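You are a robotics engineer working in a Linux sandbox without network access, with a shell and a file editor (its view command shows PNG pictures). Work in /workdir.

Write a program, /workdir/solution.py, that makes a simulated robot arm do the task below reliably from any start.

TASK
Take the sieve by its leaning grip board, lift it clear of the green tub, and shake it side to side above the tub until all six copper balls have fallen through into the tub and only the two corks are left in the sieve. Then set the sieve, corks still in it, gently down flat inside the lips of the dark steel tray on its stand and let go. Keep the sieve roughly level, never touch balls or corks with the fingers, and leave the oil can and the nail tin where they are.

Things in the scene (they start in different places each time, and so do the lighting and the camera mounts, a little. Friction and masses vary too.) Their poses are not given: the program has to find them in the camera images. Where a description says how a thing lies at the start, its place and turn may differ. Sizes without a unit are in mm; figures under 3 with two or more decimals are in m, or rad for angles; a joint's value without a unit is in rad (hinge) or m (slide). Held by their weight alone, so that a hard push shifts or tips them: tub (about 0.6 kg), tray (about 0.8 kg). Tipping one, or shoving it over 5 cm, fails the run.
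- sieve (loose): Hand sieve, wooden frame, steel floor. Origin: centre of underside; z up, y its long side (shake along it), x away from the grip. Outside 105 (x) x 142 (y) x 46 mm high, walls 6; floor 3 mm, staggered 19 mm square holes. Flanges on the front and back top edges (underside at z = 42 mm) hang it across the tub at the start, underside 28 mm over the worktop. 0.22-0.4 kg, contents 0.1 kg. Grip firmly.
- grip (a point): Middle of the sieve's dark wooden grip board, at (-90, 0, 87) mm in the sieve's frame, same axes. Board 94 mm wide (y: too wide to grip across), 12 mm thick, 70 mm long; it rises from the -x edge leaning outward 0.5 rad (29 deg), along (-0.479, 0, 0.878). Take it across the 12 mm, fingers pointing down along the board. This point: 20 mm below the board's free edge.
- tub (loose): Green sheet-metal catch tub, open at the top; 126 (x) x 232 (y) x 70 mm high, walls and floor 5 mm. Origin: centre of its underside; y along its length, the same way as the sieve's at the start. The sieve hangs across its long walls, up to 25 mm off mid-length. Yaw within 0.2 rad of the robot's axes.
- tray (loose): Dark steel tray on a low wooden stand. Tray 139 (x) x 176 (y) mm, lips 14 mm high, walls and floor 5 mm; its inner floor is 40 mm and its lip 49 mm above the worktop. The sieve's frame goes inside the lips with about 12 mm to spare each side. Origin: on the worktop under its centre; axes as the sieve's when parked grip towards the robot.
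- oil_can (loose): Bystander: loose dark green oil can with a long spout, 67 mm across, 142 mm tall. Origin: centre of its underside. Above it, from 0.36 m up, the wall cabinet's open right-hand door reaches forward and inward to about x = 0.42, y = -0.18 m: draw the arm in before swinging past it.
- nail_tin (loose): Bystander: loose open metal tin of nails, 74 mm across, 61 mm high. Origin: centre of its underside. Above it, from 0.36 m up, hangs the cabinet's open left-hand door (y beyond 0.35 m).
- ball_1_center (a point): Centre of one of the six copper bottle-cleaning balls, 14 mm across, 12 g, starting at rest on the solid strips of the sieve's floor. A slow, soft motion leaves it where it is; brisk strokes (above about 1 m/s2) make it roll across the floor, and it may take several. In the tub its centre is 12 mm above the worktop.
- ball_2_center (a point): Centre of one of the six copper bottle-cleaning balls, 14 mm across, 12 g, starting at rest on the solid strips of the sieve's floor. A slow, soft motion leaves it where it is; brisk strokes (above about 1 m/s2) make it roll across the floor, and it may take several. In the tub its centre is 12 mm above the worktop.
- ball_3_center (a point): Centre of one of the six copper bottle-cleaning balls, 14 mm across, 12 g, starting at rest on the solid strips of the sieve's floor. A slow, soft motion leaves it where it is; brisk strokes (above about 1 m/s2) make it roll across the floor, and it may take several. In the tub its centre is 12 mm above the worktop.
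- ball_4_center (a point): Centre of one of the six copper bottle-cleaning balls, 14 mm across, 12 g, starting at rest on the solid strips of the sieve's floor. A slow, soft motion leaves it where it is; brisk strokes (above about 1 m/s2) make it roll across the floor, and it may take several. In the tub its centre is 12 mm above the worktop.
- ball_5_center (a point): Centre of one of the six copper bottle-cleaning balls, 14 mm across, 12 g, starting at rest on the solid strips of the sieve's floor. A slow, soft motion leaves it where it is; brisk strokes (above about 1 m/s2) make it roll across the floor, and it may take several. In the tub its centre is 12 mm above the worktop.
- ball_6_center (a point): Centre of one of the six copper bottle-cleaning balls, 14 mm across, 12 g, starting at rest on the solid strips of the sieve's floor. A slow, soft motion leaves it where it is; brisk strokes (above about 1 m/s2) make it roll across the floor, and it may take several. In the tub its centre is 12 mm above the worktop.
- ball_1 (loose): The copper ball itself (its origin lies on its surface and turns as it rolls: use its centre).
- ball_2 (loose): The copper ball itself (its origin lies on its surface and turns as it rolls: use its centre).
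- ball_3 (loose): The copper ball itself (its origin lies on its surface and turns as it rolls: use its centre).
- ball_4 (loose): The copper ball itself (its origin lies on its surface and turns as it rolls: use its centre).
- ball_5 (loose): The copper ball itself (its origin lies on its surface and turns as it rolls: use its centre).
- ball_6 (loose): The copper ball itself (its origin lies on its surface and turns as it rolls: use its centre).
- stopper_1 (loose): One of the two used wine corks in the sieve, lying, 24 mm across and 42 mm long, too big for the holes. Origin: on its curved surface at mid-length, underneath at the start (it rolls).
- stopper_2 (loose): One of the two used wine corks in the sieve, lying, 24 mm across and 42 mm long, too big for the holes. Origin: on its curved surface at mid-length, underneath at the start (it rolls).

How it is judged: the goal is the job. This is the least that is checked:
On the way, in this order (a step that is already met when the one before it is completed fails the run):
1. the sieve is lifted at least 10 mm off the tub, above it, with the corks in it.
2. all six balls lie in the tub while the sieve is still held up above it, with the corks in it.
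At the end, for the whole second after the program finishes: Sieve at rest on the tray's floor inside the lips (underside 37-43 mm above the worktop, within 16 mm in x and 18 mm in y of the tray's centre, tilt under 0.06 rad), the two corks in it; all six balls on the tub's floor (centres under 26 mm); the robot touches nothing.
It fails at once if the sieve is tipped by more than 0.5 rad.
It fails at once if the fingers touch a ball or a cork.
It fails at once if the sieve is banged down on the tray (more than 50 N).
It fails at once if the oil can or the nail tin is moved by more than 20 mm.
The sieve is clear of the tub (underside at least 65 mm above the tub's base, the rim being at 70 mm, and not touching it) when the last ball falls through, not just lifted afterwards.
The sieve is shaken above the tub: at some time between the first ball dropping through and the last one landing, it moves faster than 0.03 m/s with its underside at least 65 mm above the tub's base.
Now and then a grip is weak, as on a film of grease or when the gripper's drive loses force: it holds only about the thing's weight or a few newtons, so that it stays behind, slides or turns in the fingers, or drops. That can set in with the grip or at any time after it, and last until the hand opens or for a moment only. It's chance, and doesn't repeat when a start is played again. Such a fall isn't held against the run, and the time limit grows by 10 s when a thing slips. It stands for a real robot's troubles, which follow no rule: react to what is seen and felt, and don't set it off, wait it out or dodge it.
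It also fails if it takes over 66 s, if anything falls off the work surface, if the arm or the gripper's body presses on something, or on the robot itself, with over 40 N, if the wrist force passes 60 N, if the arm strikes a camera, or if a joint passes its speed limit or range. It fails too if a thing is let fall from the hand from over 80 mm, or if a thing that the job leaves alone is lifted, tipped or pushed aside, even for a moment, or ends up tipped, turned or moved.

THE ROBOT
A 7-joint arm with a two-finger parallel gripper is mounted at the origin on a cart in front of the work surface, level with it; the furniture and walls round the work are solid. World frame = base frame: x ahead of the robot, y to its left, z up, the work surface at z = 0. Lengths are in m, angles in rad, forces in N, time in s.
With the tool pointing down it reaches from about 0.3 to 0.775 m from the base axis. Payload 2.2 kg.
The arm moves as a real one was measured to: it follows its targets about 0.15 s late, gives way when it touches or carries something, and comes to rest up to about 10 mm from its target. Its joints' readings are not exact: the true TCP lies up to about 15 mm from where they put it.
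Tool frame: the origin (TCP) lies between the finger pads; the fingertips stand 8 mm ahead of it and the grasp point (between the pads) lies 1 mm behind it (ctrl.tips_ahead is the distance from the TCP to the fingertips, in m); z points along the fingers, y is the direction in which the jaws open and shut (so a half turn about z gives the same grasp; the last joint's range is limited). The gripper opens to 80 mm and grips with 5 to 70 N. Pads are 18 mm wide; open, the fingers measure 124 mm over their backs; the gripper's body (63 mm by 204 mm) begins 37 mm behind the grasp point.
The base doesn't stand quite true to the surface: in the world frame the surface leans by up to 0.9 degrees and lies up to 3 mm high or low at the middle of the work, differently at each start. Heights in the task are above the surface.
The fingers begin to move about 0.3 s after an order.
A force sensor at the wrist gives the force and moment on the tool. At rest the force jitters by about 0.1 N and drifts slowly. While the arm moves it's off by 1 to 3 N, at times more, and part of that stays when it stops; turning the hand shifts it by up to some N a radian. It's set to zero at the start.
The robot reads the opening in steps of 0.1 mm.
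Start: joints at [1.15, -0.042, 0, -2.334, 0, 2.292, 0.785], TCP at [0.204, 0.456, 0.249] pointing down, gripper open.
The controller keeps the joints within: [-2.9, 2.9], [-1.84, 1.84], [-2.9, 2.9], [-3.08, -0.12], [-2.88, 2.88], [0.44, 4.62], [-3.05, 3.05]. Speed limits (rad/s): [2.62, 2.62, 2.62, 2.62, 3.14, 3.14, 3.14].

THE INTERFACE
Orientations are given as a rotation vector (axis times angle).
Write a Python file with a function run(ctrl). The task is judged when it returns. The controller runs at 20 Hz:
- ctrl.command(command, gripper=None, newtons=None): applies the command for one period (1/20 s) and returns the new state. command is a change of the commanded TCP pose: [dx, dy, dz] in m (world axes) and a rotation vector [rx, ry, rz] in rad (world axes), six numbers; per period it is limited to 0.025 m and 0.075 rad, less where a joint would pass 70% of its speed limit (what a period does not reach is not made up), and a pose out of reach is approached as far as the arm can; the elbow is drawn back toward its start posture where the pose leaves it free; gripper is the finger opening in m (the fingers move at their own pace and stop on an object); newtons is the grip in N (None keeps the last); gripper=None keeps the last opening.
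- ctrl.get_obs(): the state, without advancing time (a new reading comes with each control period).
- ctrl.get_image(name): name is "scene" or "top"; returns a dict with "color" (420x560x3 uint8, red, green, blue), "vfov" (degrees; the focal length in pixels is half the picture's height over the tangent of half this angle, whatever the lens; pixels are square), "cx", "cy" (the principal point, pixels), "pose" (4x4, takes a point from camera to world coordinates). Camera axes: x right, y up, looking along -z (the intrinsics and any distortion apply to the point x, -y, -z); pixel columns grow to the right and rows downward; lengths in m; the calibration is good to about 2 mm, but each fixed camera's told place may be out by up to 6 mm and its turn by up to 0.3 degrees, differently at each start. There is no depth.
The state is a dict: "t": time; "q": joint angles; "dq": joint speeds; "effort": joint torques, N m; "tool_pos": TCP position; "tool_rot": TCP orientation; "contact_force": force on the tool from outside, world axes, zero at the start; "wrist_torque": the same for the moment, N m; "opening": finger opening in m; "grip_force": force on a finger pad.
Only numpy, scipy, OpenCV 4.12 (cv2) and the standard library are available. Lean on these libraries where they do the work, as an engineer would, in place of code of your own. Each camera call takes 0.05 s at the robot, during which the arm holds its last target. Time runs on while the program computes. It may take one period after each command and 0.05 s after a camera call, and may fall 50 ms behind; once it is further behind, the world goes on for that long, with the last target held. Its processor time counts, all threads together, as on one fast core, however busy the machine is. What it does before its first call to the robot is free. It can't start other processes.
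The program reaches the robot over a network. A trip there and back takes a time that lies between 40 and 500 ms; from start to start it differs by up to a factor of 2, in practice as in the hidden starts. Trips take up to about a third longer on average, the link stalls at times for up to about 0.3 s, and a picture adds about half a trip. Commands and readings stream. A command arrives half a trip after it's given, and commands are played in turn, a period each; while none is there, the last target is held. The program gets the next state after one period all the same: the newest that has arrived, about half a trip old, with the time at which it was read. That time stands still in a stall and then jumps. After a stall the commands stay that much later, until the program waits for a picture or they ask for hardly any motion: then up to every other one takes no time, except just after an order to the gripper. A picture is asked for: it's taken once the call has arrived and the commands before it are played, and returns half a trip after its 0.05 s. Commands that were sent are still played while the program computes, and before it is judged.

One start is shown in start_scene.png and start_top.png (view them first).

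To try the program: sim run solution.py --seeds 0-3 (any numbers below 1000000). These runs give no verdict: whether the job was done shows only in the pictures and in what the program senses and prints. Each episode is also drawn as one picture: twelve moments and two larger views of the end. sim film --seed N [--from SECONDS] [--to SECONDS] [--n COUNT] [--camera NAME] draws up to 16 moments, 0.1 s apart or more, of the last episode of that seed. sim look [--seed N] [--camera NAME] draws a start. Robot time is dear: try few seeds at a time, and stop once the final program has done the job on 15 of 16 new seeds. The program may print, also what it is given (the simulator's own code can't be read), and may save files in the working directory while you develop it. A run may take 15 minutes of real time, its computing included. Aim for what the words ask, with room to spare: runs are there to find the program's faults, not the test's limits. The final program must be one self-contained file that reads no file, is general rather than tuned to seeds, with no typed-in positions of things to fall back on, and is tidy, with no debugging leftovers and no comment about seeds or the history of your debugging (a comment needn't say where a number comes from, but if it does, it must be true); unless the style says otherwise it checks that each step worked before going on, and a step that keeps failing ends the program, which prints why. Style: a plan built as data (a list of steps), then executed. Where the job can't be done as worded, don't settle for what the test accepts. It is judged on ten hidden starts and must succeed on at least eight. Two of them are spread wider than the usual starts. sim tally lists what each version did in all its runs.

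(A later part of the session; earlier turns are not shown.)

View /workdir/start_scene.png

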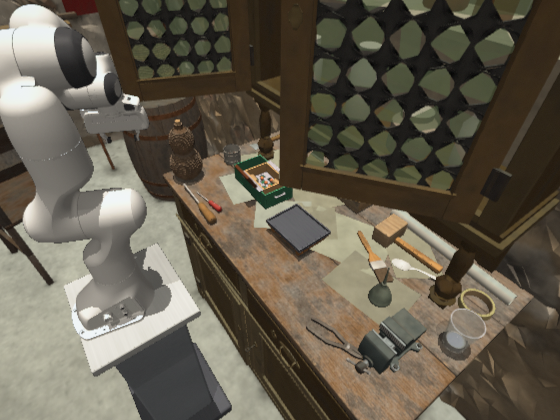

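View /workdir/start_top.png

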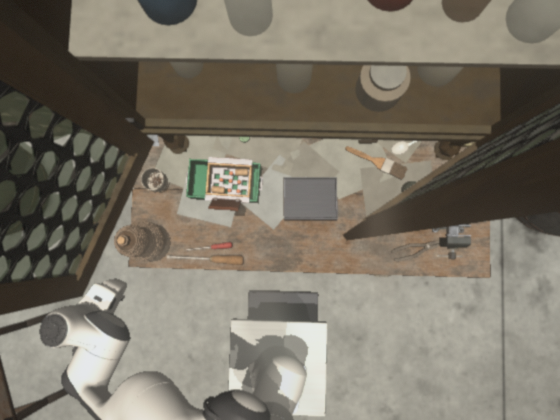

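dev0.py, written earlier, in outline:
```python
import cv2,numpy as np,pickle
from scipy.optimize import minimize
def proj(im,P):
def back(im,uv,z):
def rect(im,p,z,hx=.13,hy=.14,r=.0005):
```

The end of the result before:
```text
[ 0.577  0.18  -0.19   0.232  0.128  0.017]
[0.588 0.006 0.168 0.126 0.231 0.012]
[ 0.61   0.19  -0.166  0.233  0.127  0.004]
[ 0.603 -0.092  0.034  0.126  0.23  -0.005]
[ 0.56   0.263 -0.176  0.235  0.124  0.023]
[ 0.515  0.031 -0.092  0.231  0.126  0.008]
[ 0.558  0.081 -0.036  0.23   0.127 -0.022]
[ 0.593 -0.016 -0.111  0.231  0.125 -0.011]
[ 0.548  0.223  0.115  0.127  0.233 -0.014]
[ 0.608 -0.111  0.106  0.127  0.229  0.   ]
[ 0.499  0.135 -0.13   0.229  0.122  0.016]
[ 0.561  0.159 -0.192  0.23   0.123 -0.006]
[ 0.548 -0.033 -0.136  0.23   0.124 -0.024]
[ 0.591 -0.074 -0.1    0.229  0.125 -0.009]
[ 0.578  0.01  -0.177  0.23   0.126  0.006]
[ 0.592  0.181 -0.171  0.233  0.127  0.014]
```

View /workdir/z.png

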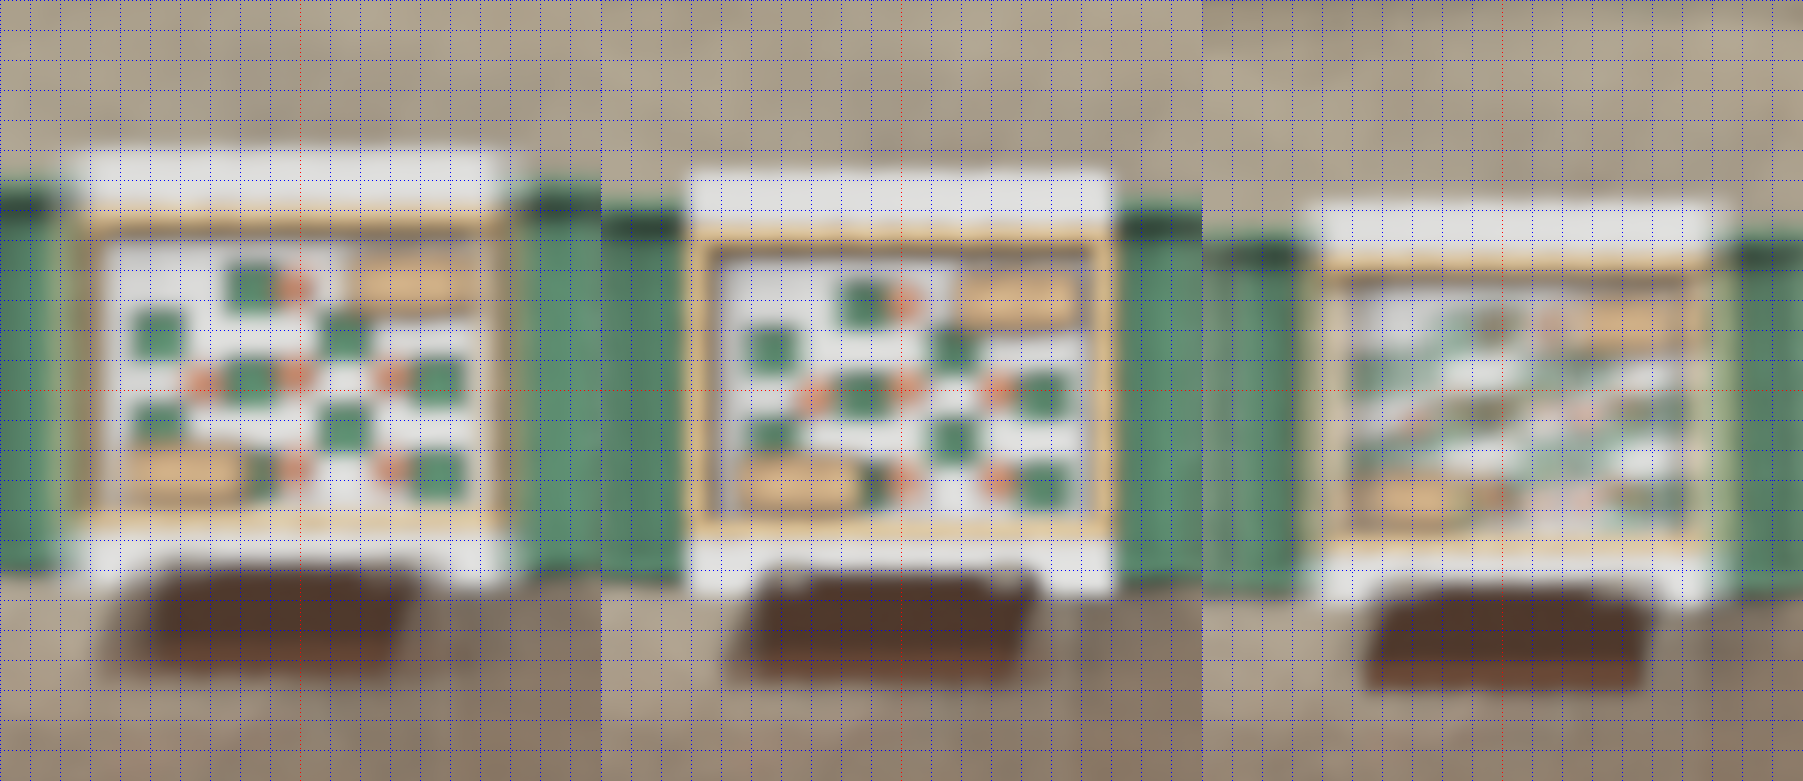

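```bash
cd /workdir; cat > exp_t.py <<'E'
import numpy as np, pickle
from scipy.spatial.transform import Rotation as Rot
SEED=__S__
def run(ctrl):
    P=np.load('P.npy')[SEED]; o=ctrl.get_obs()
    S=dict(p=o['tool_pos'].copy(),R=Rot.from_rotvec(o['tool_rot']),o=o);log=[];pics=[]
    def step(p,R,g=None,n=None):
        o=ctrl.command(np.r_[p-S['p'],(R*S['R'].inv()).as_rotvec()],g,n);S.update(p=p.copy(),R=R,o=o);log.append(dict(o,cp=p.copy(),cR=R.as_rotvec()))
    def move(p,R,T):
        p0,R0=S['p'],S['R'];w=(R*R0.inv()).as_rotvec();n=int(T*20)
        for i in range(1,n+1):
            s=(1-np.cos(np.pi*i/n))/2;step(p0+s*(p-p0),Rot.from_rotvec(s*w)*R0)
    def wait(T,g=None,n=None):
        for i in range(int(T*20)): step(S['p'],S['R'],g,n)
    def snap(tag):
        d={n:ctrl.get_image(n) for n in ('top','scene')};wait(.05);o=S['o'];d['obs']=o;d['tag']=tag;pics.append(d)
        print(tag,round(o['t'],2),'err',(1e3*(o['tool_pos']-S['p'])).round(1),(Rot.from_rotvec(o['tool_rot'])*S['R'].inv()).as_rotvec().round(3),'F',o['contact_force'].round(1),o['wrist_torque'].round(2),round(o['opening'],4),round(o['grip_force'],1),o['q'].round(2))
    snap('start')
    Y=Rot.from_euler('z',P[2]);g=np.r_[P[:2],.028]+Y.apply([-.088,0,.087])
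    z=np.array([.479,0,-.878]);y=np.array([-.878,0,-.479]);R=Y*Rot.from_matrix(np.c_[np.cross(y,z),y,z]);z=Y.apply(z)
    print((R*S['R'].inv()).as_rotvec())
    mid=Rot.from_rotvec(.5*(R*S['R'].inv()).as_rotvec())*S['R']
    move(np.array([.27,.27,.27]),mid,1.6);move(g-.06*z,R,2.2);wait(.6);snap('pre')
    move(g,R,1.);wait(.6);snap('at')
    wait(2,0.,70);snap('closed')
    move(g+[0,0,.065],R,2);wait(.6);snap('lifted')
    c=S['p'].copy();ey=Y.apply([0,1,0])
    for A,f in ((.025,1.5),(.03,1.8),(.03,2.)):
        n=int(round(6/f*20))
        for i in range(1,n+1):
            t=i/20;e=min(1,t*f,(n/20-t)*f);step(c+ey*A*e*np.sin(2*np.pi*f*t),R)
        wait(.6);snap('shake')
    move(g-[0,0,.008],R,3);wait(.6);snap('down')
    wait(1.5,.08);move(g-.06*z,R,1);snap('end')
    pickle.dump((log,pics),open('exp%d.pkl'%SEED,'wb'))
E
for s in 0 3; do sed "s/__S__/$s/" exp_t.py > exp.py; sim run exp.py --seeds $s; done
```

```text
seed 0: ran (33.42 s)
  peaks (forces smoothed over 0.04 s; joint_speed as a share of its limit): {'wrist_N': 21.78, 'joint_speed': 0.69}
  printed:
    start 0.27 err [-0.  0.  0.] [ 0. -0.  0.] F [-0.  -0.1 -0. ] [ 0.   -0.01  0.  ] 0.0805 0.0 [ 1.15 -0.04  0.   -2.34 -0.    2.29  0.79]
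    [ 0.69232355 -0.22469794 -2.83673779]
    pre 4.98 err [-21.1   4.7   8. ] [-0.017  0.045  0.125] F [-0.1 -1.5 -0.1] [ 0.03  0.62 -0.03] 0.0805 0.0 [-1.16 -0.31  1.72 -2.64  0.02  3.03  3.03]
    at 6.88 err [-22.2   3.   11.7] [-0.029  0.039  0.115] F [-0.  -1.7  0.1] [ 0.05  0.61 -0.03] 0.0805 0.0 [-1.68 -0.4   2.2  -2.56  0.03  3.15  3.03]
    closed 9.18 err [-17.1   4.4  15.9] [-0.019  0.023  0.113] F [-2.8 -2.8  8.9] [-0.22  0.23 -0.25] 0.0121 66.2 [-1.68 -0.4   2.2  -2.56  0.03  3.17  3.03]
    lifted 12.09 err [-15.6   3.9   5. ] [-0.026  0.005  0.09 ] F [ 0.1 -1.5 -2.9] [ 0.14  1.19 -0.03] 0.0114 70.0 [-1.31 -0.35  1.82 -2.57  0.02  3.03  3.03]
    shake 17.0 err [-20.1   2.4   5. ] [-0.024  0.032  0.105] F [-0.1 -1.7 -2.5] [ 0.12  1.1  -0.04] 0.0114 70.0 [-1.28 -0.34  1.8  -2.57  0.11  3.01  2.93]
    shake 21.25 err [-20.1   2.7   4.9] [-0.029  0.033  0.106] F [ 0.  -1.5 -2.7] [ 0.13  1.08 -0.03] 0.0114 70.0 [-1.28 -0.35  1.8  -2.57  0.13  3.    2.92]
    shake 25.17 err [-20.5   2.8   5.2] [-0.027  0.033  0.106] F [-0.2 -1.5 -2.7] [ 0.11  1.09 -0.03] 0.0114 70.0 [-1.27 -0.35  1.8  -2.57  0.13  3.01  2.92]
    down 29.15 err [-16.3   7.1  26.8] [0.004 0.005 0.122] F [-6.5 -3.7 20.8] [-0.86 -0.75 -0.57] 0.0114 70.3 [-1.69 -0.39  2.23 -2.56  0.16  3.2   2.92]
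    end 32.08 err [-12.9   4.4   8.6] [-0.038 -0.     0.126] F [ 0.2 -1.4  0.4] [ 0.05  0.67 -0.02] 0.08 0.0 [-1.19 -0.38  1.78 -2.63  0.16  3.07  2.93]
seed 0 drawn, picture: /workdir/pics/film_17_0.png
1 run
seed 3: ran (33.56 s)
  peaks (forces smoothed over 0.04 s; joint_speed as a share of its limit): {'wrist_N': 16.08, 'joint_speed': 0.7}
  printed:
    start 0.28 err [ 0. -0.  0.] [ 0. -0.  0.] F [-0.1 -0.1 -0.1] [0. 0. 0.] 0.0805 0.0 [ 1.15 -0.04  0.   -2.34 -0.    2.29  0.79]
    [ 0.67042382 -0.13171153 -2.608646  ]
    pre 5.01 err [-14.   21.1   2. ] [-0.006  0.023  0.078] F [-0.5 -0.3 -0.1] [-0.08  0.65 -0.  ] 0.0805 0.0 [ 1.51 -0.16 -1.65 -2.74  0.33  3.21  1.72]
    at 6.93 err [-17.1  19.8   7.3] [-0.009  0.026  0.066] F [-0.2 -0.1 -0. ] [-0.06  0.65 -0.01] 0.0805 0.0 [ 2.27 -0.3  -2.38 -2.63  0.46  3.33  1.6 ]
    closed 9.31 err [-12.8  20.   11.6] [-0.013  0.014  0.06 ] F [ 1.5 -0.8  2.5] [ 0.05 -0.06 -0.14] 0.0115 68.7 [ 2.27 -0.3  -2.35 -2.61  0.58  3.33  1.5 ]
    lifted 12.26 err [-13.4  21.6  -0.1] [-0.005  0.009  0.07 ] F [-0.1 -0.3 -4.8] [-0.06  1.47  0.02] 0.0114 68.2 [ 1.78 -0.15 -1.91 -2.65  0.3   3.18  1.77]
    shake 17.18 err [-16.2  19.7   1.1] [-0.017  0.025  0.061] F [-0.1 -0.4 -4.3] [-0.04  1.29  0.  ] 0.0114 70.0 [ 1.71 -0.14 -1.88 -2.67  0.09  3.16  1.95]
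    shake 21.48 err [-15.9  20.1   1.5] [-0.022  0.027  0.068] F [ 0.1 -0.4 -4.4] [-0.03  1.28 -0.  ] 0.0114 70.0 [ 1.7  -0.13 -1.88 -2.66  0.07  3.16  1.96]
    shake 25.4 err [-15.7  19.6   1.6] [-0.021  0.026  0.064] F [-0.2 -0.1 -4.2] [-0.04  1.28  0.  ] 0.0114 70.0 [ 1.7  -0.13 -1.89 -2.66  0.06  3.16  1.97]
    down 29.32 err [-14.3  18.7  20.8] [-0.041  0.001  0.065] F [-4.9  0.3 12.8] [-0.02 -0.46  0.14] 0.0114 70.7 [ 2.3  -0.29 -2.4  -2.63  0.49  3.37  1.57]
    end 32.2 err [-9.5 19.7  5. ] [-0.02  -0.007  0.07 ] F [-0.5 -0.1 -0.4] [-0.05  0.71  0.01] 0.08 0.0 [ 1.61 -0.16 -1.7  -2.71  0.62  3.25  1.48]
seed 3 drawn, picture: /workdir/pics/film_18_3.png
1 run
```

View /workdir/pics/film_18_3.png

```bash
cd /workdir; cat > show.py <<'E'
import cv2,numpy as np,pickle,sys
from dev0 import proj
log,pics=pickle.load(open(sys.argv[1],'rb'));idx=[int(a) for a in sys.argv[2:]]
rows=[]
for n in ('top','scene'):
  r=[]
  for i in idx:
    d=pics[i];u,v=proj(d[n],d['obs']['tool_pos']+[.03,0,0]).astype(int)
    r.append(cv2.resize(d[n]['color'][v-55:v+55,u-48:u+48,::-1],None,fx=5,fy=5,interpolation=cv2.INTER_CUBIC))
  rows.append(np.hstack(r))
cv2.imwrite('z.png',np.vstack(rows))
E
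python3 show.py exp3.pkl 1 3 4 5; cp z.png z2.png;python3 show.py exp0.pkl 1 4 5 7
python3 -c "
import pickle,numpy as np
np.set_printoptions(precision=3,suppress=True,linewidth=200)
log,p=pickle.load(open('exp3.pkl','rb'))
for o in log[:125:4]: print(round(o['t'],2),o['q'],o['cp'],o['tool_pos'])
for o in log[215:260]: print(round(o['t'],2),o['q'],o['cp'],o['tool_pos'],o['contact_force'])
"
```

View /workdir/z2.png

View /workdir/z.png

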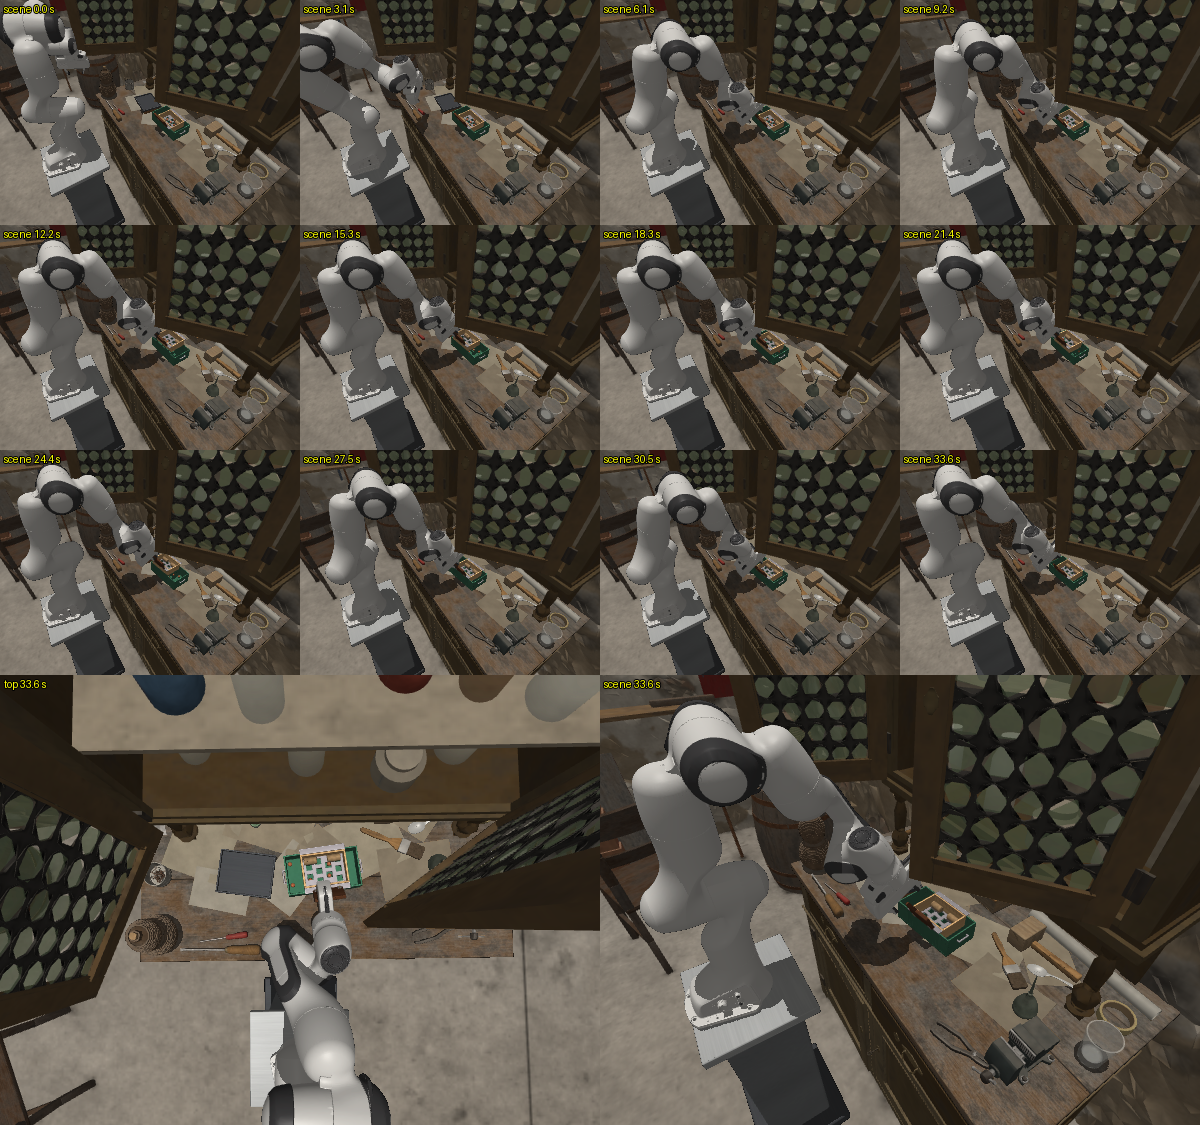

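```text
0.28 [ 1.15  -0.042  0.    -2.336 -0.     2.292  0.785] [0.204 0.456 0.249] [0.204 0.456 0.249]
0.48 [ 1.15  -0.042  0.    -2.336 -0.     2.292  0.785] [0.206 0.449 0.249] [0.204 0.456 0.249]
0.68 [ 1.147 -0.043 -0.005 -2.343  0.     2.292  0.806] [0.214 0.428 0.252] [0.206 0.452 0.246]
0.88 [ 1.126 -0.078 -0.019 -2.39   0.     2.319  0.89 ] [0.224 0.398 0.255] [0.217 0.435 0.245]
1.08 [ 1.087 -0.163 -0.033 -2.487 -0.     2.376  1.031] [0.237 0.363 0.259] [0.23  0.405 0.249]
1.27 [ 1.029 -0.265 -0.039 -2.598  0.     2.443  1.199] [0.25  0.327 0.263] [0.241 0.371 0.254]
1.48 [ 0.953 -0.375 -0.039 -2.711 -0.     2.51   1.387] [0.26  0.297 0.267] [0.253 0.333 0.258]
1.68 [ 0.877 -0.466 -0.028 -2.796 -0.     2.556  1.545] [0.267 0.277 0.269] [0.263 0.302 0.262]
1.88 [ 0.814 -0.531 -0.008 -2.852  0.     2.584  1.66 ] [0.27 0.27 0.27] [0.268 0.281 0.265]
2.08 [ 0.785 -0.561  0.006 -2.877  0.     2.596  1.716] [0.274 0.262 0.268] [0.269 0.272 0.266]
2.28 [ 0.768 -0.565  0.008 -2.889 -0.     2.609  1.736] [0.287 0.241 0.262] [0.273 0.266 0.264]
2.48 [ 0.716 -0.568  0.    -2.913 -0.     2.641  1.744] [0.307 0.206 0.252] [0.285 0.248 0.258]
2.67 [ 0.636 -0.571 -0.034 -2.953 -0.007  2.698  1.752] [0.333 0.162 0.24 ] [0.305 0.213 0.248]
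2.88 [ 0.529 -0.57  -0.088 -2.997 -0.013  2.78   1.761] [0.362 0.111 0.226] [0.329 0.166 0.239]
3.08 [ 0.429 -0.534 -0.152 -3.018 -0.013  2.876  1.767] [0.393 0.058 0.212] [0.353 0.117 0.231]
3.28 [ 0.362 -0.434 -0.256 -3.005 -0.002  2.999  1.776] [0.422 0.008 0.198] [0.38  0.062 0.216]
3.48 [ 0.391 -0.317 -0.405 -2.949  0.073  3.089  1.771] [ 0.448 -0.037  0.185] [0.408 0.012 0.204]
3.68 [ 0.628 -0.211 -0.713 -2.869  0.207  3.149  1.724] [ 0.468 -0.071  0.176] [ 0.434 -0.031  0.189]
3.88 [ 0.96  -0.166 -1.068 -2.809  0.298  3.18   1.698] [ 0.481 -0.093  0.17 ] [ 0.451 -0.052  0.18 ]
4.08 [ 1.284 -0.158 -1.421 -2.763  0.33   3.199  1.696] [ 0.485 -0.101  0.168] [ 0.463 -0.071  0.174]
4.28 [ 1.47  -0.158 -1.622 -2.738  0.332  3.207  1.699] [ 0.485 -0.101  0.168] [ 0.47 -0.08  0.17]
4.48 [ 1.504 -0.158 -1.652 -2.735  0.332  3.211  1.708] [ 0.485 -0.101  0.168] [ 0.471 -0.079  0.17 ]
4.68 [ 1.505 -0.158 -1.654 -2.735  0.332  3.212  1.711] [ 0.485 -0.101  0.168] [ 0.471 -0.079  0.17 ]
5.15 [ 1.505 -0.158 -1.655 -2.735  0.332  3.212  1.716] [ 0.487 -0.1    0.165] [ 0.471 -0.079  0.17 ]
5.35 [ 1.55  -0.158 -1.702 -2.733  0.329  3.216  1.718] [ 0.493 -0.1    0.153] [ 0.472 -0.081  0.168]
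5.56 [ 1.771 -0.158 -1.921 -2.719  0.322  3.237  1.725] [ 0.502 -0.1    0.137] [ 0.475 -0.083  0.16 ]
5.76 [ 2.026 -0.182 -2.165 -2.696  0.322  3.266  1.726] [ 0.51  -0.1    0.123] [ 0.483 -0.08   0.151]
5.96 [ 2.189 -0.238 -2.318 -2.667  0.342  3.299  1.712] [ 0.514 -0.099  0.115] [ 0.49  -0.077  0.136]
6.15 [ 2.255 -0.285 -2.378 -2.642  0.377  3.321  1.674] [ 0.514 -0.099  0.115] [ 0.495 -0.077  0.125]
6.36 [ 2.266 -0.3   -2.384 -2.632  0.407  3.328  1.644] [ 0.514 -0.099  0.115] [ 0.497 -0.078  0.122]
6.56 [ 2.269 -0.3   -2.384 -2.629  0.43   3.328  1.623] [ 0.514 -0.099  0.115] [ 0.497 -0.079  0.122]
7.03 [ 2.271 -0.3   -2.381 -2.627  0.461  3.328  1.595] [ 0.514 -0.099  0.115] [ 0.497 -0.08   0.122]
11.91 [ 1.792 -0.148 -1.919 -2.65   0.347  3.18   1.731] [ 0.514 -0.099  0.18 ] [ 0.501 -0.078  0.18 ] [-0.044 -0.399 -5.098]
12.26 [ 1.776 -0.148 -1.912 -2.654  0.303  3.18   1.768] [ 0.514 -0.099  0.18 ] [ 0.501 -0.078  0.18 ] [-0.079 -0.259 -4.821]
12.31 [ 1.776 -0.148 -1.912 -2.654  0.302  3.18   1.769] [ 0.514 -0.099  0.18 ] [ 0.501 -0.078  0.18 ] [-0.068 -0.312 -4.953]
12.36 [ 1.776 -0.148 -1.912 -2.654  0.302  3.18   1.769] [ 0.514 -0.096  0.18 ] [ 0.501 -0.078  0.18 ] [ 0.031 -0.325 -5.003]
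12.41 [ 1.775 -0.148 -1.911 -2.654  0.299  3.18   1.771] [ 0.514 -0.094  0.18 ] [ 0.501 -0.078  0.18 ] [ 0.028 -0.594 -4.983]
12.46 [ 1.775 -0.148 -1.911 -2.655  0.295  3.18   1.775] [ 0.514 -0.092  0.18 ] [ 0.501 -0.077  0.18 ] [-0.134 -0.867 -5.121]
12.51 [ 1.774 -0.148 -1.91  -2.655  0.29   3.18   1.781] [ 0.514 -0.093  0.18 ] [ 0.501 -0.076  0.18 ] [-0.27  -0.656 -4.816]
12.56 [ 1.774 -0.148 -1.908 -2.656  0.284  3.18   1.788] [ 0.514 -0.096  0.18 ] [ 0.501 -0.075  0.18 ] [ 0.442 -0.644 -4.698]
12.61 [ 1.774 -0.148 -1.906 -2.657  0.279  3.18   1.796] [ 0.514 -0.101  0.18 ] [ 0.501 -0.073  0.18 ] [-0.06  -0.284 -5.096]
12.66 [ 1.774 -0.148 -1.903 -2.658  0.273  3.18   1.803] [ 0.514 -0.108  0.18 ] [ 0.501 -0.071  0.18 ] [-0.257  0.402 -4.729]
12.71 [ 1.774 -0.148 -1.903 -2.659  0.267  3.18   1.809] [ 0.515 -0.114  0.18 ] [ 0.501 -0.071  0.18 ] [-0.197  1.196 -5.239]
12.76 [ 1.77  -0.148 -1.903 -2.659  0.261  3.18   1.811] [ 0.515 -0.118  0.18 ] [ 0.501 -0.072  0.18 ] [ 0.168  1.284 -5.116]
12.81 [ 1.761 -0.148 -1.903 -2.659  0.253  3.18   1.811] [ 0.515 -0.118  0.18 ] [ 0.5   -0.076  0.18 ] [ 0.16   1.438 -4.478]
12.86 [ 1.747 -0.148 -1.903 -2.659  0.244  3.18   1.811] [ 0.515 -0.113  0.18 ] [ 0.499 -0.082  0.18 ] [-0.687  0.445 -5.442]
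12.91 [ 1.732 -0.148 -1.903 -2.658  0.234  3.178  1.811] [ 0.514 -0.103  0.18 ] [ 0.498 -0.089  0.18 ] [ 0.941 -0.134 -5.185]
12.96 [ 1.719 -0.148 -1.904 -2.657  0.224  3.175  1.811] [ 0.514 -0.092  0.18 ] [ 0.498 -0.094  0.18 ] [ 0.547 -2.029 -4.533]
12.99 [ 1.713 -0.148 -1.904 -2.657  0.219  3.175  1.811] [ 0.513 -0.082  0.18 ] [ 0.497 -0.097  0.181] [ 1.587 -3.807  0.899]
13.06 [ 1.712 -0.148 -1.902 -2.656  0.213  3.169  1.814] [ 0.513 -0.076  0.18 ] [ 0.497 -0.096  0.18 ] [-0.422 -3.788 -3.677]
13.11 [ 1.717 -0.148 -1.896 -2.657  0.212  3.169  1.823] [ 0.513 -0.075  0.18 ] [ 0.498 -0.09   0.18 ] [-1.325 -4.078 -4.714]
13.16 [ 1.729 -0.148 -1.889 -2.659  0.212  3.169  1.838] [ 0.513 -0.079  0.18 ] [ 0.499 -0.08   0.18 ] [ 0.039 -2.039 -4.811]
13.21 [ 1.747 -0.147 -1.882 -2.661  0.212  3.169  1.858] [ 0.514 -0.088  0.18 ] [ 0.5   -0.068  0.179] [-1.351  1.215 -4.821]
13.25 [ 1.763 -0.146 -1.879 -2.663  0.212  3.169  1.874] [ 0.514 -0.099  0.18 ] [ 0.5   -0.058  0.179] [-1.04   1.581 -4.575]
13.31 [ 1.779 -0.141 -1.878 -2.666  0.212  3.169  1.889] [ 0.514 -0.111  0.18 ] [ 0.5   -0.05   0.179] [-0.707  3.894 -4.475]
13.36 [ 1.78  -0.136 -1.878 -2.667  0.211  3.169  1.893] [ 0.515 -0.12   0.18 ] [ 0.5   -0.05   0.179] [-0.254  3.567 -3.469]
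13.41 [ 1.772 -0.131 -1.881 -2.667  0.209  3.169  1.893] [ 0.515 -0.124  0.18 ] [ 0.5   -0.056  0.18 ] [ 0.074  2.294 -3.054]
13.45 [ 1.759 -0.129 -1.885 -2.666  0.202  3.169  1.892] [ 0.515 -0.123  0.18 ] [ 0.499 -0.065  0.181] [ 0.708  1.807 -3.581]
13.51 [ 1.735 -0.128 -1.894 -2.663  0.188  3.169  1.884] [ 0.515 -0.117  0.18 ] [ 0.498 -0.08   0.181] [ 0.927  1.109 -5.667]
13.56 [ 1.713 -0.129 -1.901 -2.66   0.175  3.168  1.875] [ 0.514 -0.107  0.18 ] [ 0.497 -0.094  0.182] [-1.55  -3.741 -6.626]
13.61 [ 1.696 -0.131 -1.906 -2.657  0.164  3.166  1.868] [ 0.514 -0.096  0.18 ] [ 0.496 -0.104  0.183] [-1.18  -5.344 -5.68 ]
13.66 [ 1.686 -0.136 -1.907 -2.655  0.156  3.165  1.866] [ 0.513 -0.085  0.18 ] [ 0.496 -0.108  0.182] [-0.59  -5.008 -3.179]
13.71 [ 1.687 -0.14  -1.905 -2.656  0.152  3.165  1.866] [ 0.513 -0.077  0.18 ] [ 0.496 -0.106  0.182] [-1.355 -4.468 -4.31 ]
13.76 [ 1.694 -0.143 -1.898 -2.657  0.152  3.165  1.869] [ 0.513 -0.074  0.18 ] [ 0.497 -0.098  0.181] [-1.366 -5.374 -2.595]
13.8 [ 1.705 -0.144 -1.89  -2.659  0.152  3.165  1.879] [ 0.513 -0.077  0.18 ] [ 0.498 -0.088  0.181] [-1.468 -3.864 -2.75 ]
13.86 [ 1.728 -0.144 -1.88  -2.662  0.152  3.165  1.9  ] [ 0.513 -0.085  0.18 ] [ 0.499 -0.071  0.18 ] [-1.237 -1.05  -3.173]
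13.91 [ 1.75  -0.142 -1.876 -2.664  0.152  3.165  1.918] [ 0.514 -0.096  0.18 ] [ 0.5   -0.058  0.18 ] [ 1.132  2.281 -2.802]
13.96 [ 1.765 -0.138 -1.875 -2.665  0.152  3.165  1.932] [ 0.514 -0.107  0.18 ] [ 0.501 -0.05   0.18 ] [-0.22   2.174 -3.524]
14.0 [ 1.769 -0.132 -1.875 -2.666  0.152  3.165  1.938] [ 0.515 -0.117  0.18 ] [ 0.501 -0.05   0.181] [-0.836  4.091 -2.687]
14.06 [ 1.763 -0.127 -1.878 -2.667  0.152  3.165  1.938] [ 0.515 -0.123  0.18 ] [ 0.5   -0.055  0.181] [-2.093  3.923 -2.817]
14.1 [ 1.753 -0.125 -1.882 -2.667  0.152  3.165  1.935] [ 0.515 -0.124  0.18 ] [ 0.5   -0.062  0.181] [-1.705  3.259 -4.185]
14.16 [ 1.732 -0.124 -1.89  -2.665  0.148  3.165  1.923] [ 0.515 -0.12   0.18 ] [ 0.498 -0.077  0.182] [-1.92   0.862 -3.6  ]
14.21 [ 1.711 -0.125 -1.898 -2.663  0.14   3.165  1.909] [ 0.514 -0.111  0.18 ] [ 0.497 -0.09   0.182] [-1.745 -2.302 -4.322]
14.26 [ 1.693 -0.128 -1.905 -2.66   0.132  3.165  1.898] [ 0.514 -0.099  0.18 ] [ 0.496 -0.102  0.183] [-1.123 -3.798 -4.294]
14.31 [ 1.681 -0.133 -1.907 -2.658  0.125  3.165  1.893] [ 0.514 -0.088  0.18 ] [ 0.495 -0.108  0.183] [-0.124 -4.788 -3.817]
14.36 [ 1.679 -0.138 -1.906 -2.657  0.121  3.165  1.892] [ 0.513 -0.079  0.18 ] [ 0.496 -0.107  0.182] [-1.006 -4.512 -4.423]
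14.41 [ 1.684 -0.143 -1.9   -2.658  0.121  3.165  1.893] [ 0.513 -0.075  0.18 ] [ 0.496 -0.101  0.181] [-0.302 -3.929 -3.977]
```

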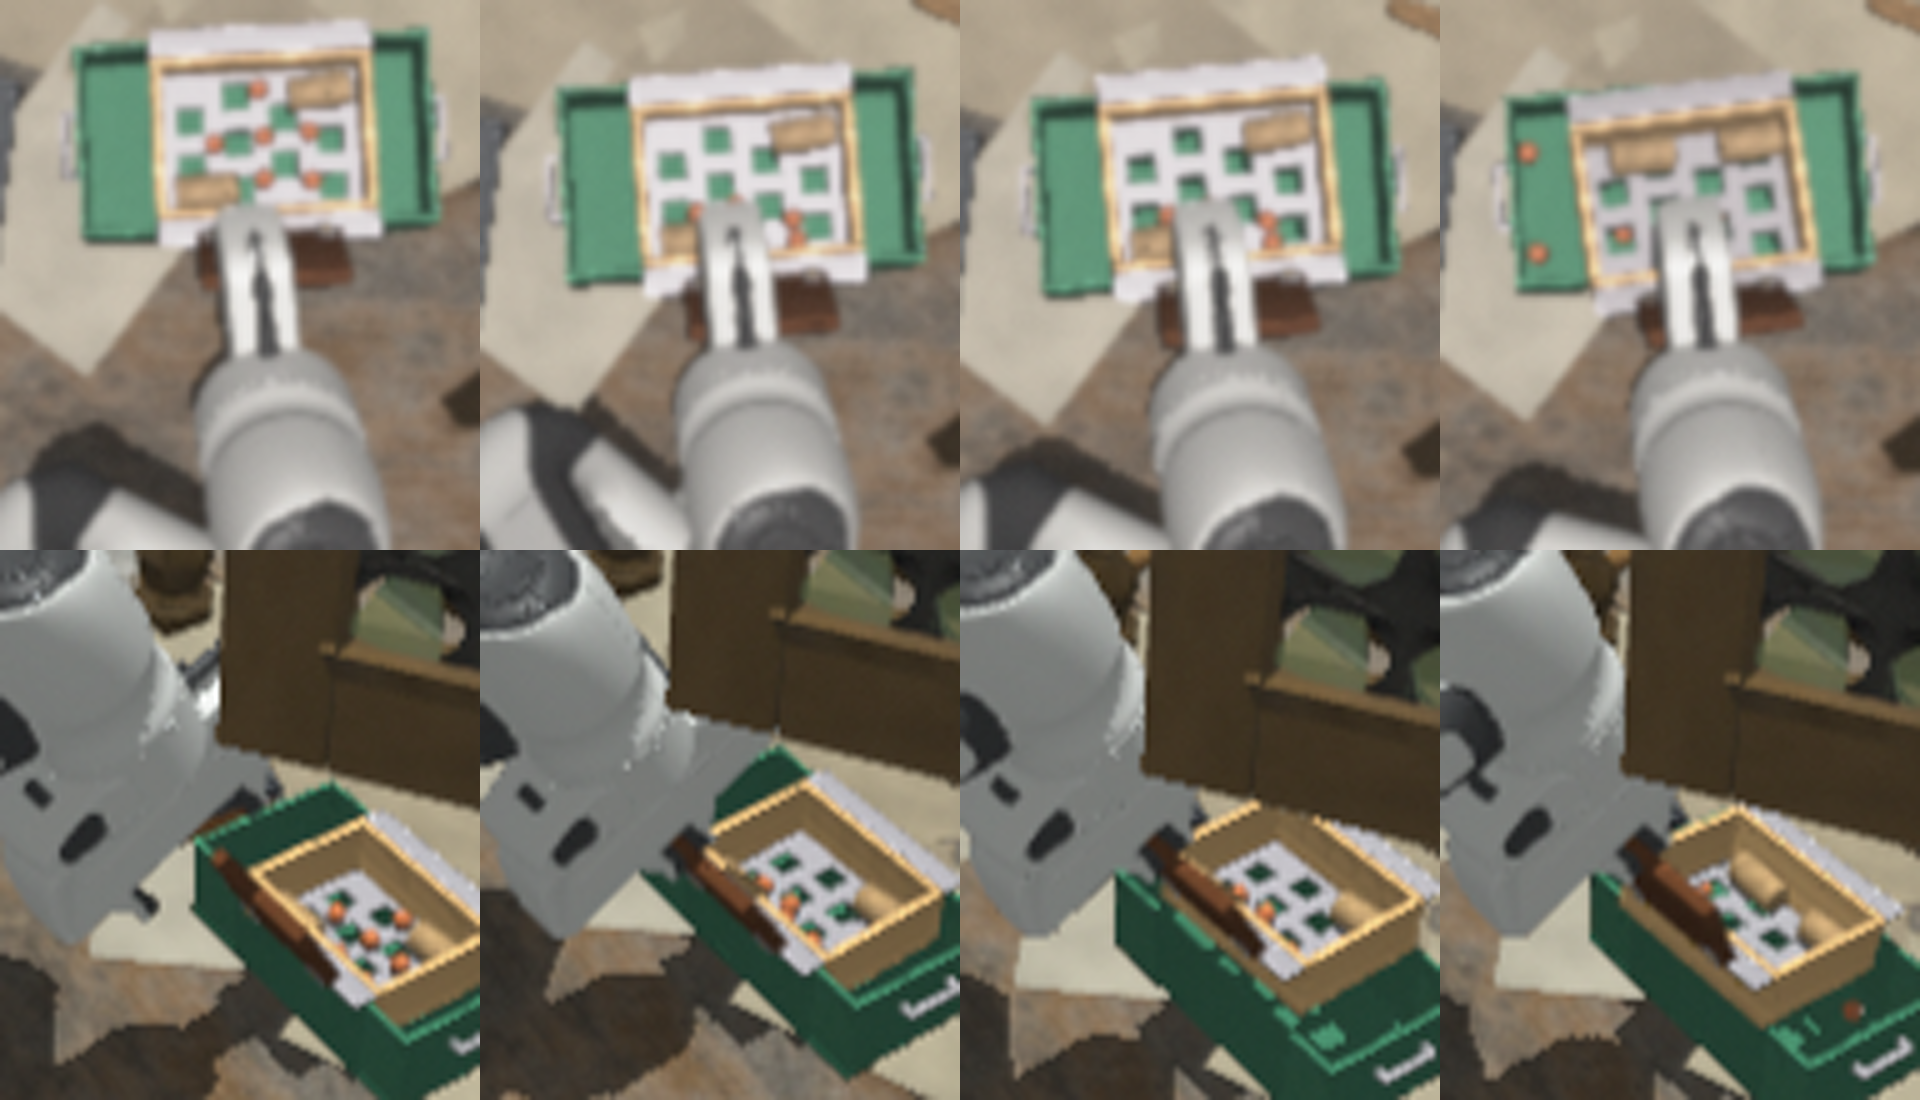

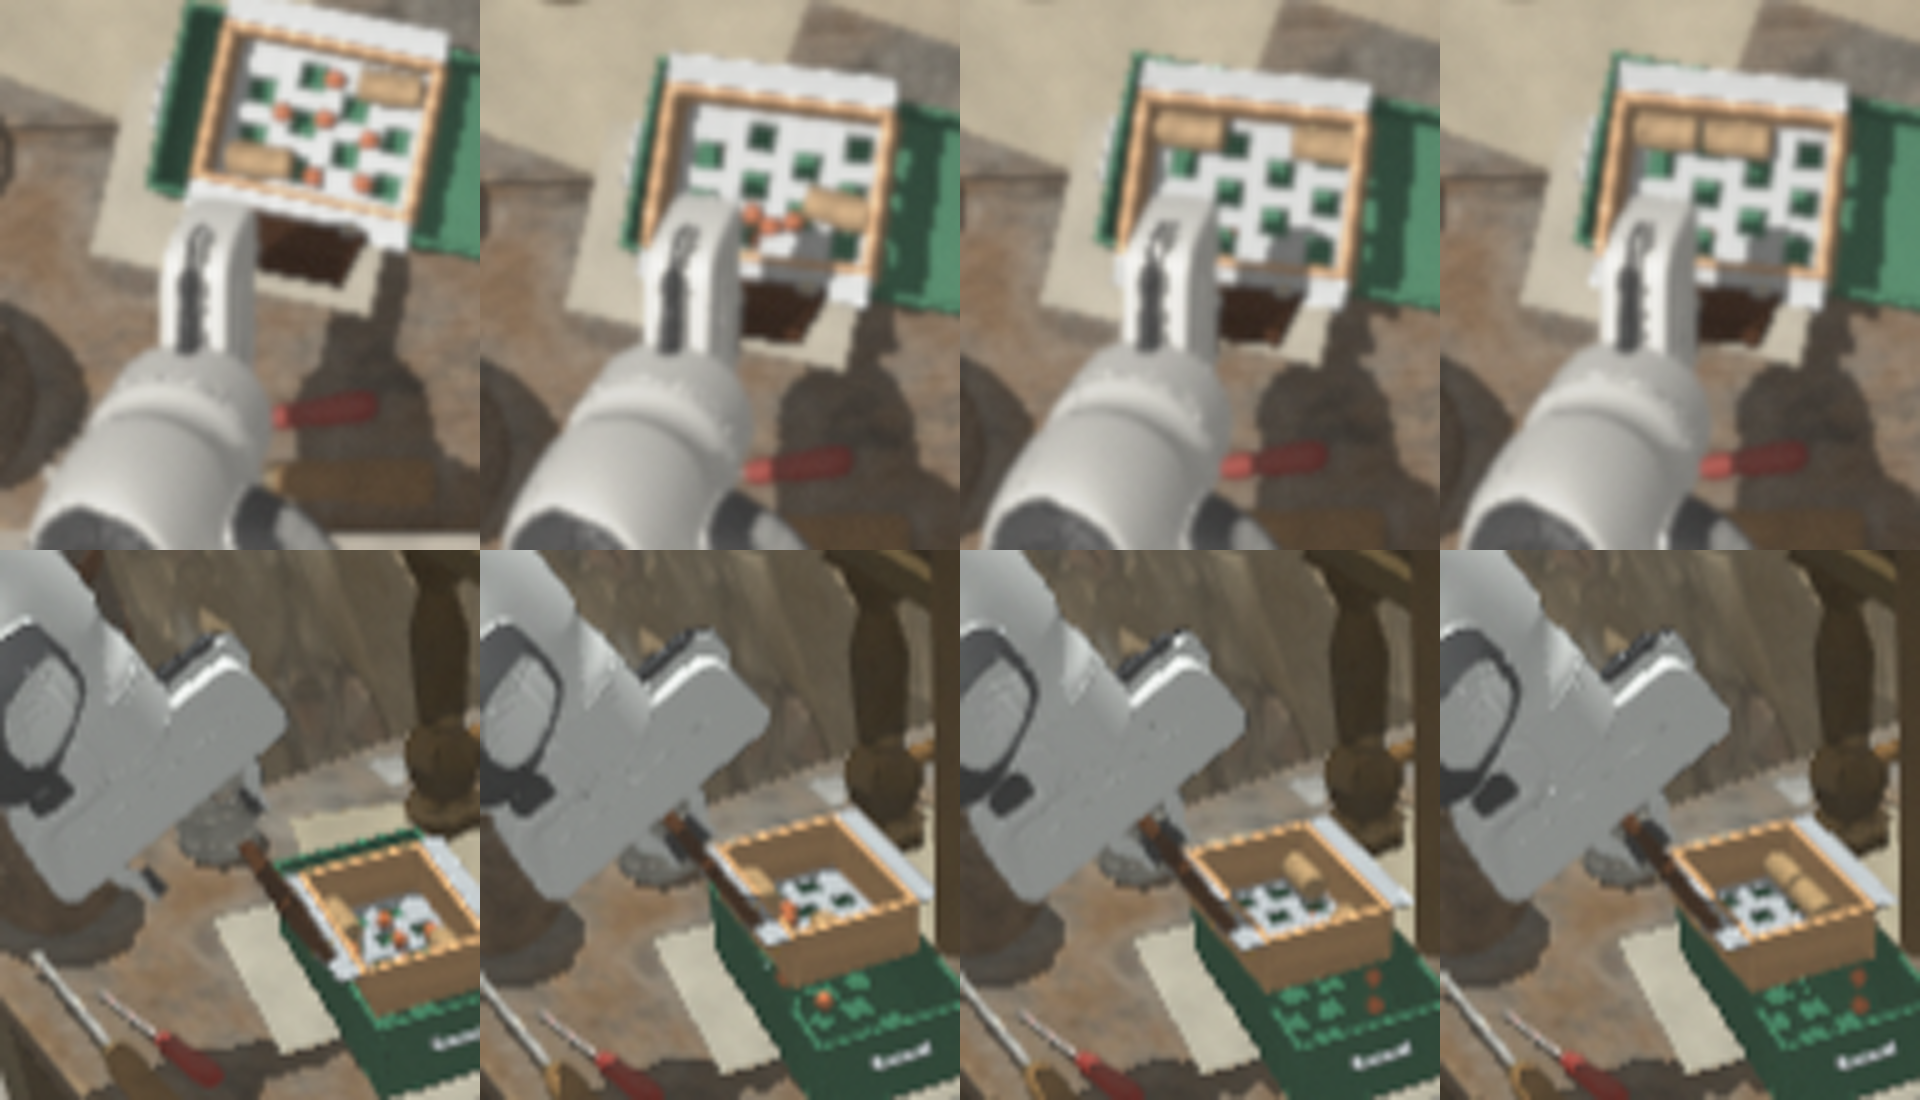

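```bash
cd /workdir; cat > kin.py <<'E'
import numpy as np,pickle
from scipy.spatial.transform import Rotation as Rot
DH=[(0,.333,0),(0,0,-np.pi/2),(0,.316,np.pi/2),(.0825,0,np.pi/2),(-.0825,.384,-np.pi/2),(0,0,np.pi/2),(.088,0,np.pi/2)]
Q0=np.array([1.15,-.042,0,-2.334,0,2.292,.785]);VM=np.array([2.62]*4+[3.14]*3)
LO=np.array([-2.9,-1.84,-2.9,-3.08,-2.88,.44,-3.05]);HI=np.array([2.9,1.84,2.9,-.12,2.88,4.62,3.05])
def fk(q,full=False):
    T=np.eye(4);Z=[];O=[]
    for (a,d,al),t in zip(DH,q):
        ca,sa,c,s=np.cos(al),np.sin(al),np.cos(t),np.sin(t)
        T=T@np.array([[c,-s,0,a],[s*ca,c*ca,-sa,-d*sa],[s*sa,c*sa,ca,d*ca],[0,0,0,1]]);Z.append(T[:3,2]);O.append(T[:3,3])
    p=T[:3,3]+T[:3,2]*.2104;R=T[:3,:3]@Rot.from_euler('z',-np.pi/4).as_matrix()
    Z=np.array(Z);J=np.vstack([np.cross(Z,p-np.array(O)).T,Z.T])
    return (p,R,J,np.array(O)) if full else (p,R,J)
def step(q,d,lam,k,it,w=np.ones(7)):
    p,R,J=fk(q);pt=p+d[:3];Rt=Rot.from_rotvec(d[3:]).as_matrix()@R;x=q.copy()
    for i in range(it):
        p,R,J=fk(x);e=np.r_[pt-p,Rot.from_matrix(Rt@R.T).as_rotvec()]
        Jp=J.T@np.linalg.inv(J@J.T+lam**2*np.eye(6));x=x+Jp@e
        if i==0: x=x+k*(np.eye(7)-np.linalg.pinv(J)@J)@(w*(Q0-x))
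        x=np.clip(x,LO,HI)
    s=np.max(abs(x-q)/(VM*.7*.05));return q+(x-q)/max(1,s),s
if __name__=='__main__':
  np.set_printoptions(precision=3,suppress=True,linewidth=200)
  for S in (0,3):
    log,pics=pickle.load(open('exp%d.pkl'%S,'rb'))
    print(fk(log[100]['q'])[0]-log[100]['tool_pos'])
    ids=[89,120,214,len(log)-1]
    print('real',*[log[i]['q'] for i in ids])
    for lam,k,it,w in [(.01,k,3,w) for k in (0,.005,.02,.05,.2) for w in (np.ones(7),np.eye(7)[2])]:
        q=Q0.copy();Q=[q]
        for a,b in zip(log,log[1:]):
            q,_=step(q,np.r_[b['cp']-a['cp'],(Rot.from_rotvec(b['cR'])*Rot.from_rotvec(a['cR']).inv()).as_rotvec()],lam,k,it,w);Q.append(q)
        print(k,w.sum(),*[Q[i] for i in ids])
E
python3 kin.py
```

```text
[-0.     0.     0.001]
real [-1.162 -0.309  1.722 -2.638  0.02   3.034  3.028] [-1.675 -0.4    2.201 -2.564  0.027  3.154  3.028] [-1.313 -0.346  1.824 -2.565  0.023  3.035  3.028] [-1.19  -0.381  1.778 -2.629  0.164  3.074  2.932]
0 7.0 [-1.287 -0.275  1.763 -2.603 -0.43   3.039  3.05 ] [-1.764 -0.421  2.213 -2.526 -0.343  3.177  2.998] [-1.451 -0.241  1.878 -2.532 -0.45   2.998  3.01 ] [-1.304 -0.261  1.769 -2.597 -0.493  3.032  3.05 ]
0 1.0 [-1.287 -0.275  1.763 -2.603 -0.43   3.039  3.05 ] [-1.764 -0.421  2.213 -2.526 -0.343  3.177  2.998] [-1.451 -0.241  1.878 -2.532 -0.45   2.998  3.01 ] [-1.304 -0.261  1.769 -2.597 -0.493  3.032  3.05 ]
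0.005 7.0 [-1.259 -0.321  1.772 -2.613 -0.206  3.055  2.976] [-1.717 -0.448  2.233 -2.534  0.015  3.184  2.806] [-1.291 -0.426  1.849 -2.534  0.381  3.005  2.479] [-1.073 -0.835  1.766 -2.495  1.252  2.739  1.923]
0.005 1.0 [-1.296 -0.263  1.764 -2.6   -0.481  3.033  3.045] [-1.768 -0.417  2.212 -2.525 -0.372  3.176  2.977] [-1.438 -0.245  1.869 -2.535 -0.429  3.     2.951] [-1.256 -0.302  1.756 -2.614 -0.29   3.05   2.9  ]
0.02 7.0 [-1.232 -0.407  1.825 -2.604  0.25   3.052  2.794] [-1.627 -0.534  2.264 -2.47   0.753  3.137  2.377] [-1.153 -0.902  1.748 -2.418  1.271  2.657  2.043] [-1.051 -1.011  1.727 -2.473  1.391  2.588  2.029]
0.02 1.0 [-0.522  0.136  0.937 -2.487 -1.232  2.749  3.034] [-0.23   0.33   0.602 -2.364 -1.486  2.731  3.047] [ 0.088  0.103  0.295 -2.443 -1.055  2.813  2.705] [ 0.373  0.077  0.036 -2.503 -1.11   2.837  2.804]
0.05 7.0 [-1.188 -0.56   1.859 -2.543  0.811  2.969  2.513] [-1.257 -1.055  1.911 -2.357  1.546  2.648  2.054] [-1.164 -0.909  1.754 -2.411  1.272  2.654  2.184] [-1.07  -0.975  1.744 -2.468  1.361  2.623  2.18 ]
0.05 1.0 [-0.003  0.109  0.41  -2.476 -1.168  2.797  3.037] [ 0.211  0.295  0.144 -2.352 -1.379  2.844  3.046] [ 0.331  0.119  0.046 -2.427 -1.029  2.824  2.724] [ 0.364  0.098  0.041 -2.483 -1.12   2.829  2.827]
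0.2 7.0 [-1.088 -0.885  1.769 -2.476  1.289  2.702  2.228] [-1.235 -1.111  1.886 -2.357  1.578  2.595  2.071] [-1.168 -0.89   1.76  -2.413  1.255  2.67   2.209] [-1.085 -0.902  1.765 -2.474  1.303  2.688  2.221]
0.2 1.0 [ 0.39   0.099  0.014 -2.482 -1.118  2.831  3.047] [ 0.362  0.292 -0.01  -2.355 -1.339  2.882  3.05 ] [ 0.373  0.12   0.004 -2.427 -1.023  2.828  2.739] [ 0.383  0.099  0.022 -2.482 -1.118  2.83   2.824]
[-0.    -0.     0.001]
real [ 1.505 -0.158 -1.655 -2.735  0.332  3.212  1.715] [ 2.269 -0.3   -2.384 -2.629  0.43   3.328  1.623] [ 1.796 -0.148 -1.921 -2.65   0.357  3.18   1.723] [ 1.611 -0.158 -1.697 -2.708  0.619  3.246  1.483]
0 7.0 [ 1.536 -0.153 -1.675 -2.73   0.359  3.235  1.706] [ 2.296 -0.324 -2.417 -2.618  0.385  3.365  1.653] [ 1.842 -0.117 -1.944 -2.632  0.476  3.165  1.64 ] [ 1.529 -0.154 -1.671 -2.731  0.346  3.235  1.716]
0 1.0 [ 1.536 -0.153 -1.675 -2.73   0.359  3.235  1.706] [ 2.296 -0.324 -2.417 -2.618  0.385  3.365  1.653] [ 1.842 -0.117 -1.944 -2.632  0.476  3.165  1.64 ] [ 1.529 -0.154 -1.671 -2.731  0.346  3.235  1.716]
0.005 7.0 [ 1.536 -0.151 -1.659 -2.726  0.431  3.233  1.648] [ 2.276 -0.332 -2.373 -2.608  0.5    3.366  1.55 ] [ 1.958 -0.097 -2.03  -2.615  0.651  3.149  1.5  ] [ 1.576 -0.142 -1.66  -2.706  0.63   3.223  1.486]
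0.005 1.0 [ 1.537 -0.153 -1.673 -2.729  0.375  3.235  1.693] [ 2.287 -0.329 -2.396 -2.613  0.443  3.365  1.602] [ 1.946 -0.101 -2.023 -2.617  0.624  3.153  1.522] [ 1.542 -0.151 -1.666 -2.724  0.433  3.233  1.647]
0.02 7.0 [ 1.529 -0.145 -1.624 -2.719  0.552  3.226  1.547] [ 2.249 -0.345 -2.308 -2.59   0.678  3.37   1.386] [ 1.804 -0.111 -1.897 -2.636  0.502  3.161  1.614] [ 1.674 -0.106 -1.705 -2.663  0.951  3.19   1.222]
0.02 1.0 [ 1.54  -0.152 -1.667 -2.726  0.417  3.233  1.659] [ 2.266 -0.341 -2.345 -2.597  0.591  3.368  1.469] [ 1.929 -0.102 -2.008 -2.619  0.611  3.154  1.532] [ 1.744 -0.105 -1.777 -2.653  0.975  3.188  1.206]
0.05 7.0 [ 1.505 -0.14  -1.583 -2.717  0.618  3.22   1.49 ] [ 2.231 -0.354 -2.264 -2.576  0.806  3.373  1.264] [ 1.703 -0.121 -1.815 -2.652  0.38   3.167  1.707] [ 1.571 -0.119 -1.611 -2.686  0.845  3.201  1.305]
0.05 1.0 [ 1.541 -0.15  -1.655 -2.722  0.474  3.231  1.613] [ 2.241 -0.362 -2.281 -2.564  0.812  3.374  1.264] [ 1.805 -1.239 -1.52  -2.287  1.439  4.231  0.178] [ 2.568 -1.778 -0.598 -2.137  0.554  4.62  -0.887]
0.2 7.0 [ 0.524  0.07  -0.554 -2.57   1.335  3.066  0.944] [ 0.575  0.335 -0.608 -2.392  1.74   2.942  0.63 ] [ 0.493  0.095 -0.536 -2.522  1.13   3.042  1.146] [ 0.534  0.07  -0.564 -2.569  1.336  3.065  0.943]
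0.2 1.0 [ 0.139  0.035 -0.154 -2.602  1.259  3.093  0.988] [ 0.001  0.264 -0.004 -2.393  1.711  3.105  0.544] [-0.028  0.055 -0.008 -2.564  0.991  3.08   1.235] [-0.004  0.035 -0.012 -2.603  1.25   3.097  0.994]
```

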